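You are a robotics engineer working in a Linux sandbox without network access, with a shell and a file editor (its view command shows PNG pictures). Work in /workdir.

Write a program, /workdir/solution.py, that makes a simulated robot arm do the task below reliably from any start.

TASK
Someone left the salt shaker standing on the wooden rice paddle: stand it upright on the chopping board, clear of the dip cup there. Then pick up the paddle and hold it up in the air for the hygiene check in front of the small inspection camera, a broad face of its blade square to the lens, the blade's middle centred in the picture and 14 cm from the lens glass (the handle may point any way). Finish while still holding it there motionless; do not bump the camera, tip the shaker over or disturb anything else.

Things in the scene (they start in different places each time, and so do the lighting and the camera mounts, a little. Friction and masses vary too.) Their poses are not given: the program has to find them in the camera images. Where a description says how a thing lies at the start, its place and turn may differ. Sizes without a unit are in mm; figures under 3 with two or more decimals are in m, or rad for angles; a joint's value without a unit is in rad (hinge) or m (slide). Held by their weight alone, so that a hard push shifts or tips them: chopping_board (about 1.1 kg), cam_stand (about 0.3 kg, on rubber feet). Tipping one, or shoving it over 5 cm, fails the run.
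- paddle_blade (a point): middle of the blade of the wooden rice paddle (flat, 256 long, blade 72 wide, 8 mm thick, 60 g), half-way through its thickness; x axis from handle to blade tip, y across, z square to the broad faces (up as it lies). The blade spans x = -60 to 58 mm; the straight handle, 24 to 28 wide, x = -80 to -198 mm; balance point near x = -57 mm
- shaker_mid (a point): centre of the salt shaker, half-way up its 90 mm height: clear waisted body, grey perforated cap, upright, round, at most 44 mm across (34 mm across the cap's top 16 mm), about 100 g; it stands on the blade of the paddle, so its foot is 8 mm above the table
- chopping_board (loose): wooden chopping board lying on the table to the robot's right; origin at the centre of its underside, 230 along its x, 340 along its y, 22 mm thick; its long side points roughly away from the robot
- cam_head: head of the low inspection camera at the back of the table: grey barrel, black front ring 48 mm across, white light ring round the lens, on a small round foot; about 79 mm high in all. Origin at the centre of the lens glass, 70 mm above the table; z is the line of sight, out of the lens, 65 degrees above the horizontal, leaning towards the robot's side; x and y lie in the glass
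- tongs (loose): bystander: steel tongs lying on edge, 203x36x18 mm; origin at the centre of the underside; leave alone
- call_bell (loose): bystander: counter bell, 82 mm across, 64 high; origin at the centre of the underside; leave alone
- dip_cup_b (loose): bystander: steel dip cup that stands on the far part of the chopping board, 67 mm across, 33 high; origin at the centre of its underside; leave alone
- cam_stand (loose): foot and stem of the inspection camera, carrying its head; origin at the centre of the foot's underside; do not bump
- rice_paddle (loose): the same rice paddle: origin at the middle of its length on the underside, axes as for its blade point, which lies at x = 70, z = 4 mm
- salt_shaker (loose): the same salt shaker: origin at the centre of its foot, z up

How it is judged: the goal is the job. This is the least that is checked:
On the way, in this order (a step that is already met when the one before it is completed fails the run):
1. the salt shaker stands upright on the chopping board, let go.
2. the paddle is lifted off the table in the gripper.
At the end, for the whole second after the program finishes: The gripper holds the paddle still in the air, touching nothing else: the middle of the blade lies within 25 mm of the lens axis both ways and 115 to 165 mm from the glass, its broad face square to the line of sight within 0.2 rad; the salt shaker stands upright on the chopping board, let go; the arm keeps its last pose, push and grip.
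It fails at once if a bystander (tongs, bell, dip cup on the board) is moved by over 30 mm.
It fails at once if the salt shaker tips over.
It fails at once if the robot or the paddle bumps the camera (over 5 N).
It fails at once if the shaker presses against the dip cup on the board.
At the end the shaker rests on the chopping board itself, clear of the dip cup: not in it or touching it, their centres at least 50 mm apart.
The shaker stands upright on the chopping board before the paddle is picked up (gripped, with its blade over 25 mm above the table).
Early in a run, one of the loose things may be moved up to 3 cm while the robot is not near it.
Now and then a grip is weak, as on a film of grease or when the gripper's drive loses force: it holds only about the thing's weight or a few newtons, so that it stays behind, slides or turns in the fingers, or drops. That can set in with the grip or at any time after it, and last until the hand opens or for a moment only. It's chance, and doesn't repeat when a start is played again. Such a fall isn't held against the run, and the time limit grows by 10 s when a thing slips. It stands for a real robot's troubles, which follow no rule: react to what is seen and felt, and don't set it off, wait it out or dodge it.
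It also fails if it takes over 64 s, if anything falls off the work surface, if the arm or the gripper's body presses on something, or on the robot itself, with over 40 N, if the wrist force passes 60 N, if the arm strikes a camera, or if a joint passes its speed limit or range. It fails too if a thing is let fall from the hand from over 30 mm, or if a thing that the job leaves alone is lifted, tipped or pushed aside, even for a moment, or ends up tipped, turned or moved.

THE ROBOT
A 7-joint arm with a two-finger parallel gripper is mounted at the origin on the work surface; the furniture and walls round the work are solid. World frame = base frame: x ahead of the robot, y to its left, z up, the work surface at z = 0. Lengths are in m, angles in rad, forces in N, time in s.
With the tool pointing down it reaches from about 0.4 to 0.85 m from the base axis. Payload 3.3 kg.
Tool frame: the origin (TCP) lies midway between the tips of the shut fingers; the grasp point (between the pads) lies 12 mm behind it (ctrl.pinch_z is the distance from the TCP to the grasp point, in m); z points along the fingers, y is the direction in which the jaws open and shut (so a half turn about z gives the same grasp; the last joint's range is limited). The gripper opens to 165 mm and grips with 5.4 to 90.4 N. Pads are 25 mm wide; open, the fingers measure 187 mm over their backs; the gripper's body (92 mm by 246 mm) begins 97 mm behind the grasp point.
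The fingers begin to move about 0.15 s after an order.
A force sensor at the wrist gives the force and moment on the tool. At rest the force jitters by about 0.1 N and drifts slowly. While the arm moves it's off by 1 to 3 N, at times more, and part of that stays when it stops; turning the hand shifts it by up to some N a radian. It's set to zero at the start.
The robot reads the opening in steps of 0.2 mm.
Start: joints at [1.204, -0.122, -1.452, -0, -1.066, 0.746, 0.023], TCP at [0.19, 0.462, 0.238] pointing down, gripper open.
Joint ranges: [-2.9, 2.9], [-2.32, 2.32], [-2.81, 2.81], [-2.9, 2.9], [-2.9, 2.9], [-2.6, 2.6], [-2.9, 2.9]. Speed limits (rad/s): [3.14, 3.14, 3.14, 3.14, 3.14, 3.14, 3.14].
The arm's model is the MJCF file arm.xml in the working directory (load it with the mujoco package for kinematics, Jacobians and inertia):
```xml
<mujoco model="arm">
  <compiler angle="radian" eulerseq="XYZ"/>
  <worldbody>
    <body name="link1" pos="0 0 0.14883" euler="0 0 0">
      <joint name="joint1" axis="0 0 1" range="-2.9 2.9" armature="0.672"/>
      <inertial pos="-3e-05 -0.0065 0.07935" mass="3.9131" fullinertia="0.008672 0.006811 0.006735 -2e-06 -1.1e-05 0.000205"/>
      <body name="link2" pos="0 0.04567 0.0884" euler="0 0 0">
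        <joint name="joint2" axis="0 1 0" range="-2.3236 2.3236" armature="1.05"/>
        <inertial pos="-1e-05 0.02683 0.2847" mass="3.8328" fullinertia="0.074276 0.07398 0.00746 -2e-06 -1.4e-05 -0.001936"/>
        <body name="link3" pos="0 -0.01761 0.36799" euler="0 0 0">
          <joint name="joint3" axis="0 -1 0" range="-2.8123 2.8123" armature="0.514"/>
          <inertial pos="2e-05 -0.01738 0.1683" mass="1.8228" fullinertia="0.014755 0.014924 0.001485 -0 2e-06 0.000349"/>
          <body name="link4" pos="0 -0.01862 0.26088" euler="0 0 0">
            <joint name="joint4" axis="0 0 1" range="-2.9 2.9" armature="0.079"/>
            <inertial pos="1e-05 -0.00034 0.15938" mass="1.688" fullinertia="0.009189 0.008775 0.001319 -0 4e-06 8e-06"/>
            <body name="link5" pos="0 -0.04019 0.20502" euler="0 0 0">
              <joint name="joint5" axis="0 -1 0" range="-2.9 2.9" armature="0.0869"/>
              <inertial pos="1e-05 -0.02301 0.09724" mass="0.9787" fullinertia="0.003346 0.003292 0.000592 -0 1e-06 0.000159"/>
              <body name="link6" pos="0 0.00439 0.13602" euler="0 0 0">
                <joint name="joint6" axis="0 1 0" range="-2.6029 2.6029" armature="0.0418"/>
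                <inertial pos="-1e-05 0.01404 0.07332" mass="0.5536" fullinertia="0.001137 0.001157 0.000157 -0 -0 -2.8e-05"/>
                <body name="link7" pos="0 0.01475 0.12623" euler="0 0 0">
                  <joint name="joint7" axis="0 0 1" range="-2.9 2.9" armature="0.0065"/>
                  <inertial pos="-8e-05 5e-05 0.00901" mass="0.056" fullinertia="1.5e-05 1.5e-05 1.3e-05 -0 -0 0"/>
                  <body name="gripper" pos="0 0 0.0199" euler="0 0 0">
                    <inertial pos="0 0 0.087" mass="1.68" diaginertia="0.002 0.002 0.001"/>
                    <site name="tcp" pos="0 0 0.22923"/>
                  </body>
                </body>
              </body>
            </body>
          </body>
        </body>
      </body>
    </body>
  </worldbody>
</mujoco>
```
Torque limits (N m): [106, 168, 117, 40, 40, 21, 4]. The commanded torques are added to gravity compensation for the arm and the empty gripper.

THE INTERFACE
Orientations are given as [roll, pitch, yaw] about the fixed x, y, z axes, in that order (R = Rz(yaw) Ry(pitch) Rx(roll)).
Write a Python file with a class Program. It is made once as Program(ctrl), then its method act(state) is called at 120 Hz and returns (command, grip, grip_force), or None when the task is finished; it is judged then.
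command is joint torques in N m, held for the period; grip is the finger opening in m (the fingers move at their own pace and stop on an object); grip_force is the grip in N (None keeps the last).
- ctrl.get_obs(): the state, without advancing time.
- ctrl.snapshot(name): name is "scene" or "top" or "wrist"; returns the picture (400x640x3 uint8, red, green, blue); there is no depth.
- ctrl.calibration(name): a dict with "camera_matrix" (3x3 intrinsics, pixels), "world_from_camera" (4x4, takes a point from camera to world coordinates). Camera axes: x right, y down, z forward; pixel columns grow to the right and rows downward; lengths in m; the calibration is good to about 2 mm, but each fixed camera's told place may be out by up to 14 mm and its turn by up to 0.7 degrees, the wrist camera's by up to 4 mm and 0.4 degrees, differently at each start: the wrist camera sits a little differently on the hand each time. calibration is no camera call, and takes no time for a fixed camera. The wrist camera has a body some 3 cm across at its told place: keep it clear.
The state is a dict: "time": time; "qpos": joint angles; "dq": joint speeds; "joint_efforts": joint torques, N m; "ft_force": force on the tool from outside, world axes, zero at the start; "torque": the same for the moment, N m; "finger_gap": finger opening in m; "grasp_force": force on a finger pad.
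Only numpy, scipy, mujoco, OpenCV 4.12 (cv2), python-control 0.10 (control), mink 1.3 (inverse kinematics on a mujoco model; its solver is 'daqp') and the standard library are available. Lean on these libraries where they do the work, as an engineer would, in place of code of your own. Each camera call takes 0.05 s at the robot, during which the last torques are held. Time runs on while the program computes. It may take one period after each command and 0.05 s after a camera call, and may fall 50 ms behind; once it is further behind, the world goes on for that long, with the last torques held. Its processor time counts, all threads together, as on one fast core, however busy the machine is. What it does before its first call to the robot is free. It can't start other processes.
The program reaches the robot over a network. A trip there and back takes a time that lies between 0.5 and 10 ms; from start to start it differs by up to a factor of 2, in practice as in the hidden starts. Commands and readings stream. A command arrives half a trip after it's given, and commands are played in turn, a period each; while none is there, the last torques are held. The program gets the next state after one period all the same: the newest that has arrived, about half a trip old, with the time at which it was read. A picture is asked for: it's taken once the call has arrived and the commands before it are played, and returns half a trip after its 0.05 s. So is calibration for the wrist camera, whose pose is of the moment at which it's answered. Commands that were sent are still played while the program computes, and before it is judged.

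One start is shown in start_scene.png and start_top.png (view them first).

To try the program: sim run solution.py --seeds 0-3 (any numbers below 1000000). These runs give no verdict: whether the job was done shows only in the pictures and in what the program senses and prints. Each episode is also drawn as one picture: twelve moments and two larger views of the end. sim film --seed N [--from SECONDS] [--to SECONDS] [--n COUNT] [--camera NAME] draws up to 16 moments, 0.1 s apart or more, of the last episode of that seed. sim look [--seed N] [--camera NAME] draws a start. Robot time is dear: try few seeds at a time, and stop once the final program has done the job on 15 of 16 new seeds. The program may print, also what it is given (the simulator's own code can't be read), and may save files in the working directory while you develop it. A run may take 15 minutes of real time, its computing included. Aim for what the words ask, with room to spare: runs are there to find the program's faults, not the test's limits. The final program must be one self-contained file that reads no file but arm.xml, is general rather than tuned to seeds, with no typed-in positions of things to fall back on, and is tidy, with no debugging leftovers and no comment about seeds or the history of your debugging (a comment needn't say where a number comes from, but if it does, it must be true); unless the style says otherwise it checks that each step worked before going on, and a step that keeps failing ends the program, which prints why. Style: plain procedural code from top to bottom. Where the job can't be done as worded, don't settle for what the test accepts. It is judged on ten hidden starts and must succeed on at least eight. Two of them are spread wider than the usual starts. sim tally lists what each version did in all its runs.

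View /workdir/start_scene.png

View /workdir/start_top.png

```bash
cd /workdir; ls -la; cat arm.xml | head -5; sim --help; sim run --help; sim look --help; sim film --help; nproc; python -V
```

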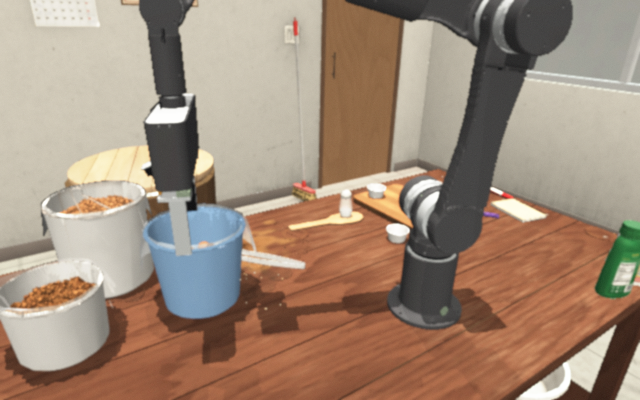

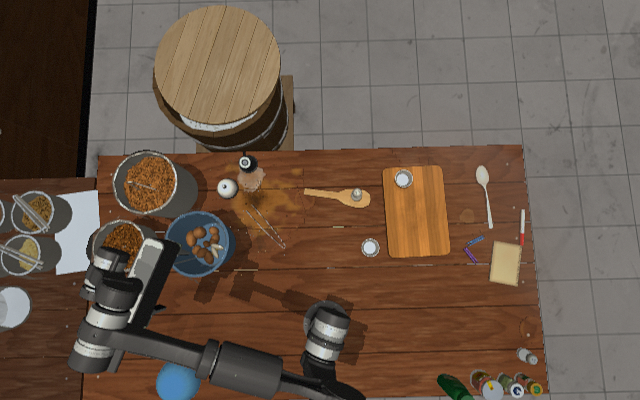

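```text
total 740
drwxr-xr-x  3 agent agent   4096 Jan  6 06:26 .
drwxr-xr-x 23 root  root    4096 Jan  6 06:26 ..
-rw-r--r--  1 agent agent   2413 Jan  1  1970 arm.xml
drwxr-xr-x  2 agent agent   4096 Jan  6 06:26 pics
-rw-r--r--  1 agent agent 352332 Jan  1  1970 start_scene.png
-rw-r--r--  1 agent agent 384187 Jan  1  1970 start_top.png
<mujoco model="arm">
  <compiler angle="radian" eulerseq="XYZ"/>
  <worldbody>
    <body name="link1" pos="0 0 0.14883" euler="0 0 0">
      <joint name="joint1" axis="0 0 1" range="-2.9 2.9" armature="0.672"/>
usage: sim [-h] {run,look,film,tally} ...

positional arguments:
  {run,look,film,tally}

options:
  -h, --help            show this help message and exit
usage: sim run [-h] [--seeds SEEDS] [--film] program

positional arguments:
  program

options:
  -h, --help     show this help message and exit
  --seeds SEEDS
  --film
usage: sim look [-h] [--seed SEED] [--camera CAMERA]

options:
  -h, --help       show this help message and exit
  --seed SEED
  --camera CAMERA
usage: sim film [-h] [--seed SEED] [--from START] [--to STOP] [--n N]
                [--camera CAMERA]

options:
  -h, --help       show this help message and exit
  --seed SEED
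  --from START
  --to STOP
  --n N
  --camera CAMERA
4
Python 3.13.15
```

```bash
cd /workdir; for s in 0 1 2 3 4 5; do sim look --seed $s --camera top; done; sim look --seed 0 --camera wrist; sim look --seed 0;  ls -la pics; sim tally
```

```text
picture: /workdir/pics/look_1.png
picture: /workdir/pics/look_2.png
picture: /workdir/pics/look_3.png
picture: /workdir/pics/look_4.png
picture: /workdir/pics/look_5.png
picture: /workdir/pics/look_6.png
picture: /workdir/pics/look_7.png
picture: /workdir/pics/look_8.png
total 2876
drwxr-xr-x 2 agent agent   4096 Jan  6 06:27 .
drwxr-xr-x 3 agent agent   4096 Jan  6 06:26 ..
-rw-r--r-- 1 agent agent 380313 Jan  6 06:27 look_1.png
-rw-r--r-- 1 agent agent 381962 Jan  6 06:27 look_2.png
-rw-r--r-- 1 agent agent 390372 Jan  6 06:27 look_3.png
-rw-r--r-- 1 agent agent 383482 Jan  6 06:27 look_4.png
-rw-r--r-- 1 agent agent 387606 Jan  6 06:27 look_5.png
-rw-r--r-- 1 agent agent 388336 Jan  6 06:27 look_6.png
-rw-r--r-- 1 agent agent 265307 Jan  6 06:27 look_7.png
-rw-r--r-- 1 agent agent 345065 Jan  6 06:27 look_8.png
no runs yet
```

```bash
cd /workdir; python -c "
import cv2,numpy as np
ims=[cv2.resize(cv2.imread(f'pics/look_{i}.png')[110:310,160:540],None,fx=2.4,fy=2.4,interpolation=cv2.INTER_CUBIC) for i in range(1,7)]
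cv2.imwrite('m.png',np.vstack([np.hstack(ims[i:i+2]) for i in (0,2,4)]))"
```

View /workdir/m.png

View /workdir/pics/look_7.png

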